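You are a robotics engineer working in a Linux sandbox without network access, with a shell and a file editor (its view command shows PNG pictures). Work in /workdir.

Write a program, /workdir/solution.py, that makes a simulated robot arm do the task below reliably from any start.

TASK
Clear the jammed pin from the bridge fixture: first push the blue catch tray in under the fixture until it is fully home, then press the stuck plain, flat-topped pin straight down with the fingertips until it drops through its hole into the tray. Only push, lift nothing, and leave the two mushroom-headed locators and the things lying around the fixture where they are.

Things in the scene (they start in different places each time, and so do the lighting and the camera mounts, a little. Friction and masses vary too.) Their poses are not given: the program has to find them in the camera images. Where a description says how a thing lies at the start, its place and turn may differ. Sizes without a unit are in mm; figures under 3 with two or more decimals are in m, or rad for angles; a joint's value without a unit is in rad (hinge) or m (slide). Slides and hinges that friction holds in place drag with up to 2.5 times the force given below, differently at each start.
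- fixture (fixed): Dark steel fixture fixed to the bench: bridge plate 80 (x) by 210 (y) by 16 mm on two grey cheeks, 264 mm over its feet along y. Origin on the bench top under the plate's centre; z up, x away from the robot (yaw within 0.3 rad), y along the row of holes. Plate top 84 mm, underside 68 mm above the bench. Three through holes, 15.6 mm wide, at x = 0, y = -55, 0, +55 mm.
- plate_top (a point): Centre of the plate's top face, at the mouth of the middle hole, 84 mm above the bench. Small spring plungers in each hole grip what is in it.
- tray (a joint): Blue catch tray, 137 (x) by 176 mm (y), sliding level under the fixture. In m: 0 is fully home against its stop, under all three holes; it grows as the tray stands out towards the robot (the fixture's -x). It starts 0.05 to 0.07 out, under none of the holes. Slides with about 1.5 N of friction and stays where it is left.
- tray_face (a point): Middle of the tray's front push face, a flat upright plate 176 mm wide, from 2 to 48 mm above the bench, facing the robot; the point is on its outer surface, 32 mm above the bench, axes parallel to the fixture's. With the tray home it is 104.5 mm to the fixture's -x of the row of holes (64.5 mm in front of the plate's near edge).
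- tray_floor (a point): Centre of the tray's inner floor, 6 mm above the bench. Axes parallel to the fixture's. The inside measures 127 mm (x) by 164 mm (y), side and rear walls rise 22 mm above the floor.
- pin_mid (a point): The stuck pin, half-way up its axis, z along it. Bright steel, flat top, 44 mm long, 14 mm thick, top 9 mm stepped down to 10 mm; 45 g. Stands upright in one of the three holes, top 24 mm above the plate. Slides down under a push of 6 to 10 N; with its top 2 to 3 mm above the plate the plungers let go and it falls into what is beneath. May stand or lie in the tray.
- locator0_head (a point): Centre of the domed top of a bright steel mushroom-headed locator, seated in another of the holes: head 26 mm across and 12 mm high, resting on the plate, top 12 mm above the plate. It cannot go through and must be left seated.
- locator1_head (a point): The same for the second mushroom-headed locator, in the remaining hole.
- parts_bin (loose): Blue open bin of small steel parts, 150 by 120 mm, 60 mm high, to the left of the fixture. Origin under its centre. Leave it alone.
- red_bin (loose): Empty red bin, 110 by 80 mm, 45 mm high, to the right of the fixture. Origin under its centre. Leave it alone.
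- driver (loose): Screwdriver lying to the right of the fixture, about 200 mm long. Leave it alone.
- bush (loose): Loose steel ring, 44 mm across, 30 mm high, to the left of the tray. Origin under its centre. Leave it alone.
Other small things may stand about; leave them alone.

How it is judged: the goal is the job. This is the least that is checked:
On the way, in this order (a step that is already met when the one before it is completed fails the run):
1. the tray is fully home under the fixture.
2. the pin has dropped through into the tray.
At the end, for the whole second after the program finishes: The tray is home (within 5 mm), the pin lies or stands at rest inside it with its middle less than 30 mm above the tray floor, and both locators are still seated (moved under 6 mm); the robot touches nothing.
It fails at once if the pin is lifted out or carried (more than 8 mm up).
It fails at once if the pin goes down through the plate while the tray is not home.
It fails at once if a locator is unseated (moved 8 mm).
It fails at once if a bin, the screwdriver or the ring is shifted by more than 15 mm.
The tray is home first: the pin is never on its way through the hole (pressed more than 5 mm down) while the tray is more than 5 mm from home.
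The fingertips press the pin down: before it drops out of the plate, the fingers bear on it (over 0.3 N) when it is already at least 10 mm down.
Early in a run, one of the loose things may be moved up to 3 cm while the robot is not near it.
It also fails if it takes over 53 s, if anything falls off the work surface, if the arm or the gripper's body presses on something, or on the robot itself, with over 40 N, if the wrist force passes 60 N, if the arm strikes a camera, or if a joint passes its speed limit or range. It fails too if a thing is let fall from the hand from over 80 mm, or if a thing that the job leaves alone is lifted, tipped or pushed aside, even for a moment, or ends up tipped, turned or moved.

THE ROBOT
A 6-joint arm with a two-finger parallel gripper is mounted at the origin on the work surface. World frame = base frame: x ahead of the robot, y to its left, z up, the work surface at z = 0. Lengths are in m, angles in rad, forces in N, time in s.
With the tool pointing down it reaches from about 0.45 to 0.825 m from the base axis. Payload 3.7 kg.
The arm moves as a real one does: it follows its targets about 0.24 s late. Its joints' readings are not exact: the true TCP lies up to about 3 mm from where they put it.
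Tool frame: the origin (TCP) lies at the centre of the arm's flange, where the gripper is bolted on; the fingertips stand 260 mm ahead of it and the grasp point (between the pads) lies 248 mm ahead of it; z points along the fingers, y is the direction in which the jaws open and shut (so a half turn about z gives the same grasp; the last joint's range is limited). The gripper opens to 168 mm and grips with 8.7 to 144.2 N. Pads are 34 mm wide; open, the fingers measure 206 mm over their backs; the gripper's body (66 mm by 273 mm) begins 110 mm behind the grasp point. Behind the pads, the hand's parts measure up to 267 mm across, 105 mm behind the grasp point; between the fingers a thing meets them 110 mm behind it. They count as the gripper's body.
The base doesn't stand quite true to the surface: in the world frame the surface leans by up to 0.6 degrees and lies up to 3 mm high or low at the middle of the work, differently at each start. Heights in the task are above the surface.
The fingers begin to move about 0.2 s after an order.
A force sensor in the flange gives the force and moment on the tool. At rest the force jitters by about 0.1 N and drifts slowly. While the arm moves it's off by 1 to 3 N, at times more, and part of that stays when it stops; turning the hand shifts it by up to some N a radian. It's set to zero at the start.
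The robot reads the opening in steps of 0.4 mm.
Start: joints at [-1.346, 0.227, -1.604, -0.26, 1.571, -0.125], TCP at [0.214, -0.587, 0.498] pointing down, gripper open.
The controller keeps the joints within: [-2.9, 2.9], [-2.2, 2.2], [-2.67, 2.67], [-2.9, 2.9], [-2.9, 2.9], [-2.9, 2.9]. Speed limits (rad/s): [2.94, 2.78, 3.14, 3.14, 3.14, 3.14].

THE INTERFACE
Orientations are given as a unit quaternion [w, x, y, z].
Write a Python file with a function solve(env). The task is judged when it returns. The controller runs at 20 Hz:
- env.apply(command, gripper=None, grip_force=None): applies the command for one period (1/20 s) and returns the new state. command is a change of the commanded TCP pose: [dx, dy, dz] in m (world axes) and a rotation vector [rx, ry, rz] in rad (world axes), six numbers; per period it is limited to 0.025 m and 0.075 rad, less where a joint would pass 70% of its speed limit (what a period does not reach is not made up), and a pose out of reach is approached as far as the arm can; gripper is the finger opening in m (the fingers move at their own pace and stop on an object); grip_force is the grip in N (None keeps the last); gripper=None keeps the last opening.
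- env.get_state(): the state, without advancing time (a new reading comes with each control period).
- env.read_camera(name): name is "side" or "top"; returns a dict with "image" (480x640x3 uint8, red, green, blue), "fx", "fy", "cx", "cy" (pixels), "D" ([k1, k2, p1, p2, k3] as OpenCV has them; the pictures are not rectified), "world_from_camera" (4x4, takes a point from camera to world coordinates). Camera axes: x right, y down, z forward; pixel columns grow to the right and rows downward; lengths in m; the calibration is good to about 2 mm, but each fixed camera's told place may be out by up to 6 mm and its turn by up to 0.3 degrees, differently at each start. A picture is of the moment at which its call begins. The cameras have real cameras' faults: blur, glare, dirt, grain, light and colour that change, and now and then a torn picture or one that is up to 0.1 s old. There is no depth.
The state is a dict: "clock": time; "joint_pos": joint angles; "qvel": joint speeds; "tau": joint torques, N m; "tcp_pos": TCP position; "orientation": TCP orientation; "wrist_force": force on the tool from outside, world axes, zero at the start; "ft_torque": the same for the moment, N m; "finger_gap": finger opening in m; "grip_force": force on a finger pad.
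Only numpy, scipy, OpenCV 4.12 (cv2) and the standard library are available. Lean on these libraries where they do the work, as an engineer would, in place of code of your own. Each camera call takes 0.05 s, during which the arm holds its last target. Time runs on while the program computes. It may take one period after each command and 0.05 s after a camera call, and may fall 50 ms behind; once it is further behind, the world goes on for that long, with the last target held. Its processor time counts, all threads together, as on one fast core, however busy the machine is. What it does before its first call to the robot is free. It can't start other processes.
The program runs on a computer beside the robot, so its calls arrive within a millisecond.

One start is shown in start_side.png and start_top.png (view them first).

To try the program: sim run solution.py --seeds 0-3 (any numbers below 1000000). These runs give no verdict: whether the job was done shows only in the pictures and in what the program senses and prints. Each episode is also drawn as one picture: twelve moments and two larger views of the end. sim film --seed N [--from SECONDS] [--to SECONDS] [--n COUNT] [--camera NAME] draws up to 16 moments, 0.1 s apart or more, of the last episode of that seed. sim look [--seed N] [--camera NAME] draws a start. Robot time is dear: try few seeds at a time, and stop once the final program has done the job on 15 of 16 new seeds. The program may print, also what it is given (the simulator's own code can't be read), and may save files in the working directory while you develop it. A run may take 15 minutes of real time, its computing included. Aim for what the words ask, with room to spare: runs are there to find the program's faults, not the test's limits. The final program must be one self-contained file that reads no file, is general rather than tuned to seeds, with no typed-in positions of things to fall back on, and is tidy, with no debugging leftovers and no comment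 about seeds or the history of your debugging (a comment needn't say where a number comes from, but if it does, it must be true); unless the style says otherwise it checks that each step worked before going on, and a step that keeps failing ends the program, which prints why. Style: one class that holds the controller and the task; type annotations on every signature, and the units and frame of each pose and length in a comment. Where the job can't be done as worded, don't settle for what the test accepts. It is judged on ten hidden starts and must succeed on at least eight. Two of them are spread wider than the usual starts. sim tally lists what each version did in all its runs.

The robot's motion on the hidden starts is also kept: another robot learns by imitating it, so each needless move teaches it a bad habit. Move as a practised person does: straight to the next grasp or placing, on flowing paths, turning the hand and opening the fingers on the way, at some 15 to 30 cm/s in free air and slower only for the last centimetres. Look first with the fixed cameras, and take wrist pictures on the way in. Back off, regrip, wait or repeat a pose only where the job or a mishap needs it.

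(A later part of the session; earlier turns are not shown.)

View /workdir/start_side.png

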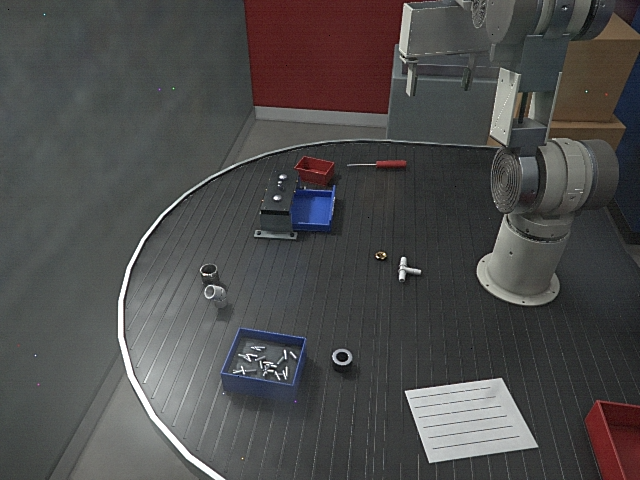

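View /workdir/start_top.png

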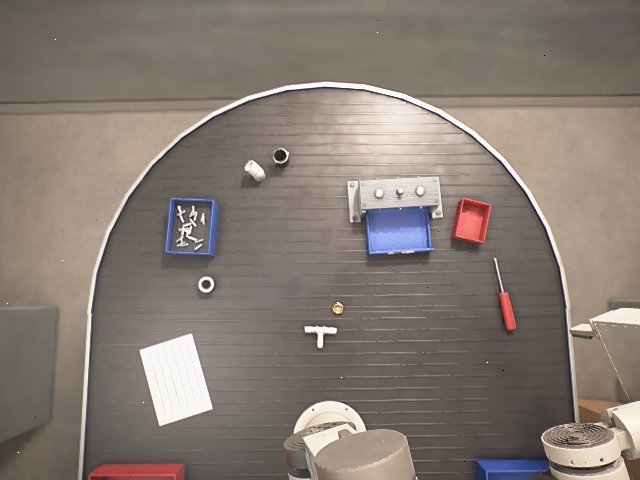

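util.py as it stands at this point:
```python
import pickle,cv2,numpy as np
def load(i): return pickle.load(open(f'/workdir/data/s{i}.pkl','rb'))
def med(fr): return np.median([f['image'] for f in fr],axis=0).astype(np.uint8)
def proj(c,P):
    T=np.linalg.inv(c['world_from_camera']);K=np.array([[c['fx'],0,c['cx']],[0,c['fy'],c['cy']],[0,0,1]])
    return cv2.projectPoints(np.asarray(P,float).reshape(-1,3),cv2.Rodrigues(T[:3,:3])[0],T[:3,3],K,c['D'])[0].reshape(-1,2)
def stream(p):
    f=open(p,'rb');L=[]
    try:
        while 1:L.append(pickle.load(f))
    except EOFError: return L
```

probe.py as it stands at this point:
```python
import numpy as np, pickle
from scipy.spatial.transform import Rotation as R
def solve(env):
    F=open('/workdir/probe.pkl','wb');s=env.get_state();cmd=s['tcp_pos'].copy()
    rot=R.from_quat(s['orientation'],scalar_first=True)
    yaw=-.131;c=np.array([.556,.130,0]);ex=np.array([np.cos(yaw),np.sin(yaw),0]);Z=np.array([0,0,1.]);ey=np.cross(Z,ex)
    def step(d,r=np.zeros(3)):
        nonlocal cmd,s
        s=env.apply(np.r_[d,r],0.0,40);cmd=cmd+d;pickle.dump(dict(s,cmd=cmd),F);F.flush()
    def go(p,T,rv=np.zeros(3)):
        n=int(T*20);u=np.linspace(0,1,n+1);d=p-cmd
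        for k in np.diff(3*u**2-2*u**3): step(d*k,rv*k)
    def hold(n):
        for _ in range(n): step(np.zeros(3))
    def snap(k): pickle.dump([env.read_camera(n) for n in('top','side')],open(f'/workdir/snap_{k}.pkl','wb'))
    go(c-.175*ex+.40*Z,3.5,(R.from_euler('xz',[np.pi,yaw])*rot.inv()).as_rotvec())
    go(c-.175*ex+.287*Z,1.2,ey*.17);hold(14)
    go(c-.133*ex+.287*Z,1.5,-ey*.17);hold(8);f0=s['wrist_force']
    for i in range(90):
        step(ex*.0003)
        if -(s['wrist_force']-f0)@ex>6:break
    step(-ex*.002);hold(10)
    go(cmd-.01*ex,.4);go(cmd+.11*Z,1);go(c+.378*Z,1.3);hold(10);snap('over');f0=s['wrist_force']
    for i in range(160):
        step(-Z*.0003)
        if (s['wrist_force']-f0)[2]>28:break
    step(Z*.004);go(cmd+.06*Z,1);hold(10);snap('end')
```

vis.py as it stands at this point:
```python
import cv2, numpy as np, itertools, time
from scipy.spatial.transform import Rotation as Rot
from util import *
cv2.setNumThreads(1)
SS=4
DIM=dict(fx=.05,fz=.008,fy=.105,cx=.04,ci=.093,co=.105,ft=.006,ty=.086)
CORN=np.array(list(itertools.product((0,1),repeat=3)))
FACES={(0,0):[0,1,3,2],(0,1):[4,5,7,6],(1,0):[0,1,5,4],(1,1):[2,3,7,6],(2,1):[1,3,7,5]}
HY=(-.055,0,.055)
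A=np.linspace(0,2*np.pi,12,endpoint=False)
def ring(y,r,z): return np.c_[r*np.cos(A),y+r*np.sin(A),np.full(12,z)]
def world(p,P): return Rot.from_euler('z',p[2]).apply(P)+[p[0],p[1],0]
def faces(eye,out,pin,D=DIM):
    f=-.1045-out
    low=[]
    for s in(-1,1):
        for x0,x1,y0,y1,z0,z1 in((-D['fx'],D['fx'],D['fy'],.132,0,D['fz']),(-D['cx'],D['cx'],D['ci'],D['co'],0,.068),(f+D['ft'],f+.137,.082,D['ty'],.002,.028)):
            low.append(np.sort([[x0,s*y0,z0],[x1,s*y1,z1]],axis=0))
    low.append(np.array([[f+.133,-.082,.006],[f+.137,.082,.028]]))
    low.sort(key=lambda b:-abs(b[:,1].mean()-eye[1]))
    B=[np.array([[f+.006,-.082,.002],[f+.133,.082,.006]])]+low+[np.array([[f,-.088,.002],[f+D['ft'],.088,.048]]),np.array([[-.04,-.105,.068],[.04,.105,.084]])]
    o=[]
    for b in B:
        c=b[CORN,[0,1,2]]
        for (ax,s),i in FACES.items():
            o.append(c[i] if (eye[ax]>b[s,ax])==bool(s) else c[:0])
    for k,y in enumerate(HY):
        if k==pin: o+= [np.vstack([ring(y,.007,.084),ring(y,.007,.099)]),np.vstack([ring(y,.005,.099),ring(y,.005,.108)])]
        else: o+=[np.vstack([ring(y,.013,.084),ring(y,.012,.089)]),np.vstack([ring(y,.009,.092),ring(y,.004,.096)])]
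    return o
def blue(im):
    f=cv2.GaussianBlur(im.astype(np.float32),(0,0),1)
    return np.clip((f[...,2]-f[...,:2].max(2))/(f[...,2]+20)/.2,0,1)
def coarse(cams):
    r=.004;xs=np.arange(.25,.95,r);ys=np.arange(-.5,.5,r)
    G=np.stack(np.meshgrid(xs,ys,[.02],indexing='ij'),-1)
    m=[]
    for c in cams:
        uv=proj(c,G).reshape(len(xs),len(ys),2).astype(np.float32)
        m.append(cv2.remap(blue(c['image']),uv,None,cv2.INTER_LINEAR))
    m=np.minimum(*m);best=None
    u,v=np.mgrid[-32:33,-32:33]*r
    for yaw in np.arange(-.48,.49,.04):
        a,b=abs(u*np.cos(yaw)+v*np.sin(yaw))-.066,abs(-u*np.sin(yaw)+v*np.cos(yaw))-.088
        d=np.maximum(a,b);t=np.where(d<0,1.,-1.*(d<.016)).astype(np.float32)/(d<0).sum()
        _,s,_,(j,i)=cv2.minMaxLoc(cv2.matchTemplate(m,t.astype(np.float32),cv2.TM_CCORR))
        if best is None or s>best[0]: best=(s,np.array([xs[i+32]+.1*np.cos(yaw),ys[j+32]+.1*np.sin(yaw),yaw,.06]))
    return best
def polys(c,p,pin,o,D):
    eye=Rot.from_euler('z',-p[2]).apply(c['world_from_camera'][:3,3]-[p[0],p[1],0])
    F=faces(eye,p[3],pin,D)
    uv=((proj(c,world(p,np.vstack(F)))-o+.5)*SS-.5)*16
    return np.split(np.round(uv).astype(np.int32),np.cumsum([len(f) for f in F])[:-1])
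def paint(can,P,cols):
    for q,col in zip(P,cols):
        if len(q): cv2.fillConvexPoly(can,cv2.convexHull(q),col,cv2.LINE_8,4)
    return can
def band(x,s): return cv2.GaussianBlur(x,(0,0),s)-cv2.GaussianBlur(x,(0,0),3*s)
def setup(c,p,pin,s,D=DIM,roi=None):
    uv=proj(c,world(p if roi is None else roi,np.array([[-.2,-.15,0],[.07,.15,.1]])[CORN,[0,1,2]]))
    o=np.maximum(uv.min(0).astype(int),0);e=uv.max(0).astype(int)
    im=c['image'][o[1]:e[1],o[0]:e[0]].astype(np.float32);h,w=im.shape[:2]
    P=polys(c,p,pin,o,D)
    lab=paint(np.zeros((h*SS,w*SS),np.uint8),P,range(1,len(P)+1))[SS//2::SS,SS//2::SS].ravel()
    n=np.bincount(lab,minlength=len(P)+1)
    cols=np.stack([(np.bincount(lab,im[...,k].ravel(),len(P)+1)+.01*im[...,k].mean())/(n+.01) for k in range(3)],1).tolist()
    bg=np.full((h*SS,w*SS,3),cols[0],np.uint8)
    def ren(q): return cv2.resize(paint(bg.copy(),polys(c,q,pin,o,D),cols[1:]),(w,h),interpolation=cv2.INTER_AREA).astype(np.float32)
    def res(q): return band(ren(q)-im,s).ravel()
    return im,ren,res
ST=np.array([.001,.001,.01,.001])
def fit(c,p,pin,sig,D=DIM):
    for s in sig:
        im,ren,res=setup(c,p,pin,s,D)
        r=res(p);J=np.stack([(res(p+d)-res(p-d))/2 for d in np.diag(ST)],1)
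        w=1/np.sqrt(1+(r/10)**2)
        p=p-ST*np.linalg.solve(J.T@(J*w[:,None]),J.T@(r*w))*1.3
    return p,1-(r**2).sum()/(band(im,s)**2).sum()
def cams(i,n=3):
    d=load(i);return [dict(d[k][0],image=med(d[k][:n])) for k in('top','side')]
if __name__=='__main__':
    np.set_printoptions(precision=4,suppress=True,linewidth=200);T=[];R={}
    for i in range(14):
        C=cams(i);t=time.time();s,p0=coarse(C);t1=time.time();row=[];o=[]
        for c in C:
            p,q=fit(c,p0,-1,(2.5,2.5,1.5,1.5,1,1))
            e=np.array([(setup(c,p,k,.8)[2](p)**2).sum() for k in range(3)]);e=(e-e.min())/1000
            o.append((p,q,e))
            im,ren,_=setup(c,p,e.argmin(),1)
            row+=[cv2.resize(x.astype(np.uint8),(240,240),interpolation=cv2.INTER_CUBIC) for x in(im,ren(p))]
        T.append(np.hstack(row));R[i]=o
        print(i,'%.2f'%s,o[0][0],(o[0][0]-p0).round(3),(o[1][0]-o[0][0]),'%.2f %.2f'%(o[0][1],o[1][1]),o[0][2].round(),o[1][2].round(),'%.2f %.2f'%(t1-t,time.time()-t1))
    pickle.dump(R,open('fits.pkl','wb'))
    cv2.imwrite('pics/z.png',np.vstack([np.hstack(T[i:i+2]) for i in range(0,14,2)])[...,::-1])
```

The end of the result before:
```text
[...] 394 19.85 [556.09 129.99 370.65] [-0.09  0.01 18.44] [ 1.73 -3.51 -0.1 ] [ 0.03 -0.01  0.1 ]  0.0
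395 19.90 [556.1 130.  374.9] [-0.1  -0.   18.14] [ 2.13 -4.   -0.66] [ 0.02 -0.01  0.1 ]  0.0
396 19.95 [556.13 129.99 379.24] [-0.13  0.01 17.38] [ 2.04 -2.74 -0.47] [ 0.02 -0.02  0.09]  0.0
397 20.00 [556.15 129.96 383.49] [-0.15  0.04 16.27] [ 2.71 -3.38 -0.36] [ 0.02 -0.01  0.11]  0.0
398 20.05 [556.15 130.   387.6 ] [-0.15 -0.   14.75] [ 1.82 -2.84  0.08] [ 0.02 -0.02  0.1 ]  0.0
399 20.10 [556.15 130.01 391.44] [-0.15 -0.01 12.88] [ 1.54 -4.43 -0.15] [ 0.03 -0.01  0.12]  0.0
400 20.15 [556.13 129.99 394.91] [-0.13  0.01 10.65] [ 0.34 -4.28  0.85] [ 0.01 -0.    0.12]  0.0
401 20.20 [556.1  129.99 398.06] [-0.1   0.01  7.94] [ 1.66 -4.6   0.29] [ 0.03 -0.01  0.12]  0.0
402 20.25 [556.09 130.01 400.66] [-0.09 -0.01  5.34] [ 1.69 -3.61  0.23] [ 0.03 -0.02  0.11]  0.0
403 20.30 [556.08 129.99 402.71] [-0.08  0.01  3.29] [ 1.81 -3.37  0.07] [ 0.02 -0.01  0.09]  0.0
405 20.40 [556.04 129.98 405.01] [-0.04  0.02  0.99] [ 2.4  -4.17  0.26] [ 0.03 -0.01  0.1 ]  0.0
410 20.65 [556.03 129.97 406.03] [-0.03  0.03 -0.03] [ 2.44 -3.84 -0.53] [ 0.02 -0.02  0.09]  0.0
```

```bash
cd /workdir; cat > solution.py <<'E'
"""Push the catch tray home, then press the jammed pin through the bridge plate.

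The fixture is found by fitting a rendered model to both fixed cameras. The shut
fingers then make both pushes, each ended by what the wrist sensor feels.

Units are m, rad, s and N throughout. Frames:
  world    the robot's base: x ahead, y left, z up.
  fixture  on the bench under the plate's centre: x the way the tray goes in,
           y along the holes, z up.
  tool     the flange: z along the fingers, y the way the jaws move.
A "layout" is [x, y, yaw, out]: the fixture's origin (m, world), its turn about
world z (rad) and how far the tray stands out (m, along fixture -x).
The "tip" is the middle of the end face of the shut fingers.
"""
import itertools
from typing import Any

import cv2
import numpy as np
from scipy.interpolate import BSpline
from scipy.spatial.transform import Rotation

Array = np.ndarray
View = dict[str, Any]      # a picture with its calibration, as read_camera gives it
Patch = tuple[str, Array]  # a shade's name and a convex patch's points (m, fixture)

UP = np.array([0.0, 0.0, 1.0])  # unit vector, world and fixture

# The scene (m, fixture frame).
PLATE_TOP = 0.084
PIN_TOP = 0.108
HOLE_Y = (-0.055, 0.0, 0.055)
FACE_HOME_X = -0.1045
FACE_TOP = 0.048
USUAL_OUT = 0.06

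# The robot.
PERIOD = 0.05               # s
TOOL_LENGTH = 0.260         # m, flange to tip along tool z
FINGER_HALF_WIDTH = 0.017   # m, along tool x
MIN_FLANGE_RADIUS = 0.43    # m from the base axis; keeps the elbow off its limit
GRIP_FORCE = 40.0           # N, holds the fingers shut

# Motion.
TRAVEL_SPEED = 0.28         # m/s
ACCELERATION = 0.6          # m/s^2, along and across the path
PUSH_SPEED = 0.06           # m/s
PRESS_SPEED = 0.025         # m/s
CREEP_SPEED = 0.007         # m/s, slow enough to meet something rigid
BRAKING = 0.12              # m/s^2, down to the creep
PUSH_HEIGHT = 0.028         # m, tip above the bench
STAND_OFF = 0.012           # m short of a contact, where the straight push begins
STOP_TOLERANCE = 0.014      # m, between the tray's stop as seen and as felt

# Forces (N).
TRAY_TOUCH = 0.9
TRAY_STOP = 6.5
PIN_TOUCH = 2.0
PIN_BLOCKED = 10.0          # above the pin's sliding force
FORCE_LIMIT = 30.0

ATTEMPTS = 3
OVERSAMPLE = 4              # rendered pixels per camera pixel, each way


class PinClearer:
    """Finds the fixture, drives the arm and carries out the job."""

    def __init__(self, env: Any) -> None:
        self.env = env
        self.states = [env.get_state()]
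        self.target_rot = self.rotation()  # commanded orientation, world from tool
        self.target = self.tip()           # commanded tip (m, world)

    # ---------------------------------------------------------------- the task

    def run(self) -> None:
        """Do the job; raises RuntimeError when a step keeps failing."""
        layout, side_layout, hole = self.find_fixture()
        layout = self.close_tray(layout)
        self.clear_pin(layout, side_layout, hole)

    def close_tray(self, layout: Array) -> Array:
        """Push the tray to its stop; returns the layout corrected by that touch."""
        inward = np.array([np.cos(layout[2]), np.sin(layout[2]), 0.0])  # fixture x, world
        face = self.to_world(layout, np.array([FACE_HOME_X - layout[3], 0.0, PUSH_HEIGHT]))

        # Close to the base the hand leans (rad), so that the flange stays within reach.
        nearest = face - (FINGER_HALF_WIDTH + 2 * STAND_OFF) * inward  # m, world
        lean = np.arcsin(max(MIN_FLANGE_RADIUS - np.hypot(*nearest[:2]), 0.0) / TOOL_LENGTH)
        # How far the face is ahead of the tip when they touch (m, along fixture x).
        nose = FINGER_HALF_WIDTH / np.cos(lean) + (FACE_TOP - PUSH_HEIGHT) * np.tan(lean)

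        # Swing round the base, high over the bench, and curve down into the push (m, world).
        entry = face - (nose + STAND_OFF) * inward
        behind = entry - 0.018 * inward
        midway = (self.target + behind) / 2
        midway[:2] *= max(1.0, (MIN_FLANGE_RADIUS + 0.06) / np.hypot(*midway[:2]))
        midway[2] = 0.20
        self.glide([midway, behind + 0.12 * UP, behind, entry],
                   self.hand_rotation(layout[2], lean), PUSH_SPEED)

        seen_stop = face @ inward + layout[3] - nose  # tip along inward (m, world)
        for attempt in range(ATTEMPTS):
            speed = CREEP_SPEED if attempt else PUSH_SPEED
            error = self.push(inward, seen_stop, layout[3], speed) - seen_stop  # m
            if abs(error) < STOP_TOLERANCE:
                print(f"Tray home: its stop felt {error * 1e3:+.1f} mm from where it was seen.")
                return np.r_[layout[:2] + error * inward[:2], layout[2], 0.0]
            self.glide([self.target - 0.005 * inward], self.target_rot, 0.0)
        raise RuntimeError(f"the tray keeps stopping {abs(error) * 1e3:.0f} mm from home")

    def clear_pin(self, layout: Array, side_layout: Array, hole: int) -> None:
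        """Arc from the tray's face to the pin, press it out and see that the hole is empty."""
        upright = self.hand_rotation(layout[2], 0.0)
        inward, along_row = upright.apply([[1.0, 0.0, 0.0], [0.0, 1.0, 0.0]])  # world
        # The point over the pin and the way there (m, world).
        entry = self.to_world(layout, np.array([0.0, HOLE_Y[hole], PIN_TOP + STAND_OFF]))
        clear = self.target - 0.010 * inward
        route = [clear + 0.008 * UP, clear + 0.115 * UP, entry + 0.04 * UP]
        aims = [entry + shift * along_row for shift in (0.0, 0.015, -0.015)]

        for attempt in range(ATTEMPTS):
            speed = CREEP_SPEED if attempt else PRESS_SPEED
            self.glide(route + [aims[0] + 0.015 * UP, aims[0]], upright, speed)
            touched, released = self.press(speed)
            self.glide([aims[0] + 0.05 * UP], upright, 0.0)
            empty = self.hole_is_empty(self.look("side"), side_layout, hole)
            print(f"Press: pin felt {touched}, felt to let go {released}, hole empty {empty}.")
            if empty:
                return
            route = []
            if not touched:
                aims.pop(0)
        raise RuntimeError("the pin does not come out of the plate")

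    def push(self, inward: Array, seen_stop: float, out: float, speed: float) -> float:
        """Push along the unit vector inward (world) until blocked, then unload.

        seen_stop and the result are the tip's place along inward (m, world) at the
        expected and at the felt stop; out is the tray's travel (m), speed in m/s.
        """
        # The moment gives a sideways force at the tip with far less noise than the force does.
        lever = np.cross(UP, inward) / TOOL_LENGTH  # 1/m, world
        zero = np.median(self.recent("ft_torque", 5) @ lever)
        creep_from = seen_stop - 0.006  # m along inward, world
        while self.target @ inward < seen_stop + 2 * STOP_TOLERANCE:
            self.advance(inward, creep_from - self.target @ inward, speed)
            force = self.states[-1]["ft_torque"] @ lever - zero
            place = self.tip() @ inward  # m along inward, world
            if force > TRAY_TOUCH:
                creep_from = min(creep_from, place + out - 0.007)
            # The knock of first meeting the tray passes within a period; a stop does not.
            held = np.min(self.recent("ft_torque", 1 if place > creep_from else 2) @ lever)
            if held - zero > TRAY_STOP:
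                self.unload(inward)
                return place
        raise RuntimeError("the tray's stop was not felt")

    def press(self, speed: float) -> tuple[bool, bool]:
        """Press down at speed (m/s) until the pin lets go or the tip is blocked, then unload.

        Returns whether a sliding pin was felt and whether it was felt to let go.
        """
        free = list(self.recent("wrist_force", 5)[:, 2])  # upward force before contact
        sliding: list[float] = []                         # force on the moving pin
        # Heights are of the tip (m, world z). With no pin felt, it creeps before it could
        # meet a locator; with one, it creeps for the last millimetres of the pin's travel.
        lowest_top = PIN_TOP - 0.007
        creep_from = lowest_top
        released = False
        while self.target[2] > PLATE_TOP - 0.010 and not released:
            self.advance(-UP, self.target[2] - creep_from, speed)
            height = self.tip()[2]
            forces = self.recent("wrist_force", 2)[:, 2] - np.median(free)
            drag = np.median(sliding) if len(sliding) > 5 else 0.0
            near_plate = height < PLATE_TOP + 0.012
            limit = drag + PIN_BLOCKED if drag or height < lowest_top else FORCE_LIMIT
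            if forces[-1] > min(limit, FORCE_LIMIT):
                break
            if drag and near_plate:
                released = bool(forces.max() < 0.45 * drag)
            elif forces.min() > PIN_TOUCH:
                if not sliding:
                    creep_from = max(height, lowest_top) - 0.013
                sliding.append(forces[-1])
            elif not drag:
                sliding.clear()
                creep_from = lowest_top
                free.append(self.states[-1]["wrist_force"][2])
        self.unload(-UP)
        return len(sliding) > 5, released

    # ------------------------------------------------------------------ motion

    def rotation(self) -> Rotation:
        """The measured orientation, world from tool."""
        return Rotation.from_quat(np.roll(self.states[-1]["orientation"], -1))

    def tip(self) -> Array:
        """The measured tip (m, world)."""
        return self.states[-1]["tcp_pos"] + self.rotation().apply(TOOL_LENGTH * UP)

    def recent(self, key: str, count: int) -> Array:
        """The last readings of one entry of the state, oldest first."""
        return np.array([state[key] for state in self.states[-count:]])

    @staticmethod
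    def hand_rotation(yaw: float, lean: float) -> Rotation:
        """World from tool: fingers down, tool x at yaw (rad), flange ahead by lean (rad)."""
        return Rotation.from_euler("xyz", [np.pi, lean, yaw])

    def command(self, tip: Array, rot: Rotation) -> None:
        """Command a tip (m, world) and an orientation (world from tool) for one period."""
        shift = tip - self.target - TOOL_LENGTH * (rot.apply(UP) - self.target_rot.apply(UP))
        turn = (rot * self.target_rot.inv()).as_rotvec()
        self.states.append(self.env.apply(np.r_[shift, turn], 0.0, GRIP_FORCE))
        self.target, self.target_rot = tip, rot

    def advance(self, direction: Array, room: float, speed: float) -> None:
        """One period along direction (world) at speed (m/s), braking to a creep in room (m)."""
        speed = min(speed, np.sqrt(CREEP_SPEED ** 2 + 2 * BRAKING * max(room, 0.0)))
        self.command(self.target + direction * speed * PERIOD, self.target_rot)

    def unload(self, direction: Array) -> None:
        """Take back the target's lead over the arm along direction (world), and 2 mm more."""
        lead = (self.target - self.tip()) @ direction  # m
        self.command(self.target - (lead + 0.002) * direction, self.target_rot)

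    def glide(self, controls: list[Array], rot: Rotation, end_speed: float) -> None:
        """Sweep the tip along a spline with these control points (m, world).

        The hand turns to rot (world from tool) on the way and arrives at end_speed (m/s).
        """
        degree = min(3, len(controls))
        knots = np.pad(np.linspace(0, 1, len(controls) - degree + 2), degree, mode="edge")
        path = BSpline(knots, [self.target, *controls], degree)(np.linspace(0, 1, 300))
        steps = np.linalg.norm(np.diff(path, axis=0), axis=1)  # m
        arc = np.r_[0.0, np.cumsum(steps)]                     # m along the path
        bend = np.linalg.norm(np.gradient(np.gradient(path, arc, axis=0), arc, axis=0), axis=1)
        limits = np.minimum(TRAVEL_SPEED, np.sqrt(ACCELERATION / (bend + 1e-6)))
        limits[[0, -1]] = 0.0, end_speed
        speeds = np.sqrt(np.min(limits ** 2 + 2 * ACCELERATION * abs(arc - arc[:, None]), axis=1))
        times = np.r_[0.0, np.cumsum(2 * steps / (speeds[1:] + speeds[:-1]))]

        start_rot = self.target_rot
        turn = (rot * start_rot.inv()).as_rotvec()  # rad, world axes
        for now in np.linspace(0, times[-1], int(np.ceil(times[-1] / PERIOD)) + 1)[1:]:
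            # The turn ends early, which lets the wrist sensor settle before a contact.
            share = (1 - np.cos(np.pi * min(now / (0.8 * times[-1]), 1.0))) / 2
            self.command(np.array([np.interp(now, times, axis) for axis in path.T]),
                         Rotation.from_rotvec(share * turn) * start_rot)
            # The previous contact takes a moment to fade.
            force = self.states[-1]["wrist_force"]
            if now > 0.4 and np.linalg.norm(force) > FORCE_LIMIT:
                self.unload(-force / np.linalg.norm(force))
                raise RuntimeError("the hand met something on its way")

    # ------------------------------------------------------------------ vision

    def look(self, camera: str) -> View:
        """The median of three pictures, which removes tears and some grain."""
        views = [self.env.read_camera(camera) for _ in range(3)]
        a, b, c = (view["image"] for view in views)
        median = np.clip(c, np.minimum(a, b), np.maximum(a, b))
        return {**views[0], "image": median.astype(np.float32)}

    def find_fixture(self) -> tuple[Array, Array, int]:
        """Returns the layout, the layout as the side camera has it, and the pin's hole."""
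        for _ in range(ATTEMPTS):
            views = [self.look("top"), self.look("side")]
            match, guess = self.find_tray(views)
            if match < 0.3:
                fault = "no blue tray is in sight"
                continue
            rough = [self.fit(view, guess, None, (2.5, 2.5, 2.0, 1.5, 1.5)) for view in views]
            costs = sum(self.pin_costs(view, found) for view, found in zip(views, rough))
            hole = int(np.argmin(costs))
            top, side = (self.fit(view, found, hole, (1.0, 1.0, 1.0))
                         for view, found in zip(views, rough))
            if np.any(abs(top - side) > [0.025, 0.030, 0.08, 0.015]):  # as a layout
                fault = "the cameras disagree about the fixture"
            elif np.sort(costs)[1] - costs[hole] < 0.1:
                fault = "the pin cannot be told from the locators"
            else:
                # The side camera looks along world y, so it is the poorer judge of y.
                return top + (side - top) * [0.5, 0.3, 0.5, 0.5], side, hole
        raise RuntimeError(fault)

    def find_tray(self, views: list[View]) -> tuple[float, Array]:
        """Seek a solid blue rectangle in all views; returns its match (to 1) and a layout."""
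        cell, half = 0.004, 32  # m per map cell; the template's half width in cells
        xs, ys = np.arange(0.2, 0.95, cell), np.arange(-0.55, 0.55, cell)  # m, world
        grid = np.stack(np.meshgrid(xs, ys, [0.02], indexing="ij"), axis=-1)
        blue = np.ones((len(xs), len(ys)), np.float32)
        for view in views:
            pixels = self.project(view, grid).reshape(*blue.shape, 2).astype(np.float32)
            smooth = cv2.GaussianBlur(view["image"], (0, 0), 1.0)
            r, g, b = cv2.split(cv2.remap(smooth, pixels, None, cv2.INTER_LINEAR))
            blue = np.minimum(blue, np.maximum(6 * (b - np.maximum(r, g)) / (b + 20), 0))

        best, layout = -np.inf, np.zeros(4)
        u, v = np.mgrid[-half:half + 1, -half:half + 1] * cell  # m, world axes
        for yaw in np.linspace(-0.5, 0.5, 21):
            cos, sin = np.cos(yaw), np.sin(yaw)
            # Distance (m) outside the visible tray, whose middle is at fixture x = -0.1 m.
            outside = np.maximum(abs(u * cos + v * sin) - 0.066, abs(v * cos - u * sin) - 0.088)
            template = np.select([outside < 0, outside < 0.016], [1, -1]) / np.sum(outside < 0)
            scores = cv2.matchTemplate(blue, template.astype(np.float32), cv2.TM_CCORR)
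            _, score, _, (col, row) = cv2.minMaxLoc(scores)
            if score > best:
                best = score
                layout = np.array([xs[row + half] + 0.1 * cos, ys[col + half] + 0.1 * sin,
                                   yaw, USUAL_OUT])
        return best, layout

    def fit(self, view: View, layout: Array, hole: int | None, blurs: tuple[float, ...]) -> Array:
        """Refine a layout by one robust Gauss-Newton step per blur (pixels)."""
        nudges = np.array([0.001, 0.001, 0.01, 0.001])  # as a layout
        for blur in blurs:
            crop = self.crop(view, layout, np.array([[-0.2, -0.15, 0.0], [0.07, 0.15, 0.1]]))
            shades = self.shades(crop, layout, hole)
            error = self.detail(self.render(crop, layout, hole, shades) - crop["image"], blur)
            slopes = np.column_stack([
                self.detail(self.render(crop, layout + nudge, hole, shades)
                            - self.render(crop, layout - nudge, hole, shades), blur) / 2
                for nudge in np.diag(nudges)])
            weighted = slopes.T / np.hypot(error, 15.0)
            step = np.linalg.lstsq(weighted @ slopes, weighted @ error, rcond=None)[0]
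            layout = layout - nudges * np.clip(1.3 * step, -6, 6)
        return layout

    def pin_costs(self, view: View, layout: Array) -> Array:
        """The log misfit of the row of holes with the pin supposed in each hole."""
        crop = self.crop(view, layout, np.array([[-0.016, -0.07, PLATE_TOP],
                                                 [0.016, 0.07, PIN_TOP]]))
        costs = []
        for hole in range(len(HOLE_Y)):
            drawn = self.render(crop, layout, hole, self.shades(crop, layout, hole))
            error = self.detail(drawn - crop["image"], 0.8).reshape(drawn.shape)
            heads = sum(self.mask(crop, layout, self.cone(y, 0.016, PLATE_TOP, 0.010, PIN_TOP))
                        for y in HOLE_Y)
            costs.append(np.log(np.mean(error[heads > 0] ** 2) + 1.0))
        return np.array(costs)

    def hole_is_empty(self, view: View, layout: Array, hole: int) -> bool:
        """Whether no bright steel shows in or over the hole."""
        return True

    @staticmethod
    def detail(image: Array, blur: float) -> Array:
        """The picture as a vector, rid of grain finer than blur (pixels) and of broad glare."""
        return (cv2.GaussianBlur(image, (0, 0), blur)
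                - cv2.GaussianBlur(image, (0, 0), 3 * blur)).ravel()

    @staticmethod
    def to_world(layout: Array, points: Array) -> Array:
        """Points (m) from the fixture frame to the world frame."""
        return Rotation.from_rotvec(layout[2] * UP).apply(points) + [layout[0], layout[1], 0.0]

    @staticmethod
    def project(view: View, points: Array) -> Array:
        """The pixels (column, row) of points (m, world)."""
        pose = np.linalg.inv(view["world_from_camera"])  # camera from world (m)
        matrix = np.array([[view["fx"], 0, view["cx"]], [0, view["fy"], view["cy"]], [0, 0, 1]])
        return cv2.projectPoints(points.reshape(-1, 3), cv2.Rodrigues(pose[:3, :3])[0],
                                 pose[:3, 3], matrix, np.asarray(view["D"]))[0].reshape(-1, 2)

    def crop(self, view: View, layout: Array, box: Array) -> View:
        """The part of a view that shows a box, given by opposite corners (m, fixture)."""
        pixels = self.project(view, self.to_world(layout, self.corners(box)))
        size = np.array(view["image"].shape[1::-1])
        left, top = np.clip(pixels.min(axis=0).astype(int) - 2, 0, size - 8)
        right, bottom = np.clip(pixels.max(axis=0).astype(int) + 3, 8, size)
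        return {**view, "image": view["image"][top:bottom, left:right],
                "cx": view["cx"] - left, "cy": view["cy"] - top}

    # ------------------------------------------------- the model of the fixture

    @staticmethod
    def corners(box: Array) -> Array:
        """The eight corners of a box given by two opposite ones (m, fixture)."""
        return np.array(list(itertools.product(*box.T)))

    @staticmethod
    def cone(y: float, radius0: float, z0: float, radius1: float, z1: float) -> Array:
        """Points on two level circles about the axis of the hole at y (all m, fixture)."""
        angles = np.linspace(0, 2 * np.pi, 12, endpoint=False)
        return np.vstack([
            np.column_stack([radius * np.cos(angles), y + radius * np.sin(angles), [z] * 12])
            for radius, z in ((radius0, z0), (radius1, z1))])

    def model(self, eye: Array, out: float, hole: int | None) -> list[Patch]:
        """The surfaces facing eye (m, fixture), back to front, with the tray out by out (m)."""
        # Boxes by opposite corners (m, fixture).
        face = FACE_HOME_X - out
        boxes = [("tray", [[face, -0.086, 0.002], [face + 0.137, 0.086, 0.028]])]
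        for side in (-1, 1):
            leg = [(f"foot{side}", [[-0.060, side * 0.104, 0.0], [0.060, side * 0.132, 0.006]]),
                   (f"cheek{side}", [[-0.044, side * 0.092, 0.0], [0.044, side * 0.104, 0.068]])]
            boxes = boxes + leg[::-1] if side * eye[1] > 0.1 else leg + boxes
        boxes += [("tray", [[face, -0.088, 0.002], [face + 0.006, 0.088, FACE_TOP]]),
                  ("label", [[face - 0.0005, -0.032, 0.018], [face, 0.032, 0.038]]),
                  ("plate", [[-0.040, -0.105, 0.068], [0.040, 0.105, PLATE_TOP]])]

        patches = []
        for name, box in boxes:
            if name == "label" and eye[0] > face:
                continue
            corners = self.corners(np.array(box))
            if name in ("tray", "label"):
                patches.append((name, corners))
                continue
            nearest = np.clip(eye, corners.min(axis=0), corners.max(axis=0))
            patches += [(f"{name}/{axis}", corners[corners[:, axis] == nearest[axis]])
                        for axis in np.flatnonzero(nearest != eye)]
        for index, y in enumerate(HOLE_Y):
            if index == hole:
                patches += [("pin", self.cone(y, 0.007, PLATE_TOP, 0.007, 0.099)),
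                            ("pin top", self.cone(y, 0.005, 0.099, 0.005, PIN_TOP))]
            else:
                patches += [("rim", self.cone(y, 0.013, PLATE_TOP, 0.012, 0.089)),
                            ("dome", self.cone(y, 0.009, 0.092, 0.004, 0.096))]
        return patches

    def labels(self, view: View, layout: Array, hole: int | None) -> tuple[list[str], Array]:
        """The shades' names, and an oversampled picture of the model as indices into them."""
        eye = Rotation.from_rotvec(-layout[2] * UP).apply(
            view["world_from_camera"][:3, 3] - [layout[0], layout[1], 0.0])  # m, fixture
        patches = self.model(eye, layout[3], hole)
        names = ["bench", *dict(patches)]
        pixels = self.project(view, self.to_world(layout, np.vstack([p for _, p in patches])))
        sixteenths = np.rint(((pixels + 0.5) * OVERSAMPLE - 0.5) * 16).astype(np.int32)
        outlines = np.split(sixteenths, np.cumsum([len(p) for _, p in patches]))
        canvas = np.zeros(np.multiply(view["image"].shape[:2], OVERSAMPLE), np.uint8)
        for (name, _), outline in zip(patches, outlines):
            cv2.fillConvexPoly(canvas, cv2.convexHull(outline), names.index(name), shift=4)
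        return names, canvas

    def shades(self, view: View, layout: Array, hole: int | None) -> dict[str, tuple]:
        """The picture's mean colour under each of the model's shades."""
        names, canvas = self.labels(view, layout, hole)
        canvas = canvas[OVERSAMPLE // 2::OVERSAMPLE, OVERSAMPLE // 2::OVERSAMPLE]
        return {names[index]: cv2.mean(view["image"], np.uint8(canvas == index))[:3]
                for index in np.unique(canvas)}

    def render(self, view: View, layout: Array, hole: int | None,
               shades: dict[str, tuple]) -> Array:
        """The model as the view would show it, painted in the given shades."""
        names, canvas = self.labels(view, layout, hole)
        neutral = cv2.mean(view["image"])[:3]
        palette = np.zeros((256, 1, 3), np.uint8)
        palette[:len(names), 0] = [shades.get(name, neutral) for name in names]
        return cv2.resize(cv2.LUT(cv2.merge([canvas] * 3), palette), view["image"].shape[1::-1],
                          interpolation=cv2.INTER_AREA).astype(np.float32)

    def mask(self, view: View, layout: Array, points: Array) -> Array:
        """Ones where the view shows the convex hull of points (m, fixture), else zeros."""
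        sixteenths = np.rint(self.project(view, self.to_world(layout, points)) * 16)
        return cv2.fillConvexPoly(np.zeros(view["image"].shape[:2], np.uint8),
                                  cv2.convexHull(sixteenths.astype(np.int32)), 1, shift=4)


def solve(env: Any) -> None:
    """Clear the pin, or print why that could not be done."""
    cv2.setNumThreads(1)
    try:
        PinClearer(env).run()
    except RuntimeError as fault:
        print(f"Stopped: {fault}.")
    else:
        print("Done: the tray is home and the pin has dropped through.")
E
cat > tv.py <<'E'
from solution import *
from util import *
import time,sys,glob
cv2.setNumThreads(1)
np.set_printoptions(precision=4,suppress=True,linewidth=200)
class Env:
    def __init__(s,d): s.d=d;s.n=0
    def get_state(s): return s.d['state']
    def read_camera(s,c): s.n+=1;return s.d[c][s.n%len(s.d[c])]
if __name__=='__main__':
  for i in range(14):
    P=PinClearer(Env(load(i)));t=time.time();l,side,h=P.find_fixture();t=time.time()-t
    w=np.array([.5,.3,.5,.5]);top=(l-w*side)/(1-w);V=[P.look('top'),P.look('side')]
    c=[P.pin_costs(v,x) for v,x in zip(V,(top,side))]
    more=[abs(P.fit(v,x,h,(1,)*8)-x)[[0,1,3]].max()*1e3 for v,x in zip(V,(top,side))]
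    print(i,h,l,side-top,*[(x-x[h]).round(2) for x in c],np.round(more,1),'%.2f'%t)
E
python3 tv.py
python3 - <<'E'
from util import *
r=[]
for k in('over','end'):
    v=pickle.load(open(f'snap_{k}.pkl','rb'));row=[]
    for c in v:
        u=proj(c,[.53,.13,.07])[0].astype(int)
        row.append(cv2.resize(c['image'][u[1]-65:u[1]+65,u[0]-70:u[0]+70,::-1],None,fx=5,fy=5,interpolation=cv2.INTER_CUBIC))
    r.append(np.hstack(row))
cv2.imwrite('pics/z.png',np.vstack(r))
E
```

View /workdir/pics/z.png

```text
0 1 [ 0.6482  0.049  -0.272   0.0532] [-0.0076 -0.0002  0.0062 -0.0017] [0.67 0.   0.59] [0.11 0.   0.1 ] [0.1 0.1] 0.35
1 0 [0.6667 0.1971 0.2527 0.0558] [ 0.0044 -0.0082  0.0057  0.0033] [0.   0.61 0.56] [0.   0.05 0.06] [0.2 0. ] 0.29
2 0 [ 0.6717 -0.0597 -0.2292  0.053 ] [ 0.0016  0.0059  0.0065 -0.0058] [0.   0.75 0.76] [0.   0.28 0.23] [0.1 4. ] 0.26
3 2 [ 0.6518 -0.105   0.0413  0.0687] [-0.0007 -0.0019 -0.0054 -0.0008] [0.52 0.58 0.  ] [0.22 0.11 0.  ] [0.  0.1] 0.22
4 1 [ 0.6587 -0.0644 -0.2347  0.0549] [0.0051 0.0055 0.012  0.0002] [0.53 0.   0.55] [0.54 0.   0.61] [0.  0.1] 0.26
Traceback (most recent call last):
  File "/workdir/tv.py", line 12, in <module>
    P=PinClearer(Env(load(i)));t=time.time();l,side,h=P.find_fixture();t=time.time()-t
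                                                      ~~~~~~~~~~~~~~^^
  File "/workdir/solution.py", line 288, in find_fixture
    raise RuntimeError(fault)
RuntimeError: the cameras disagree about the fixture
```

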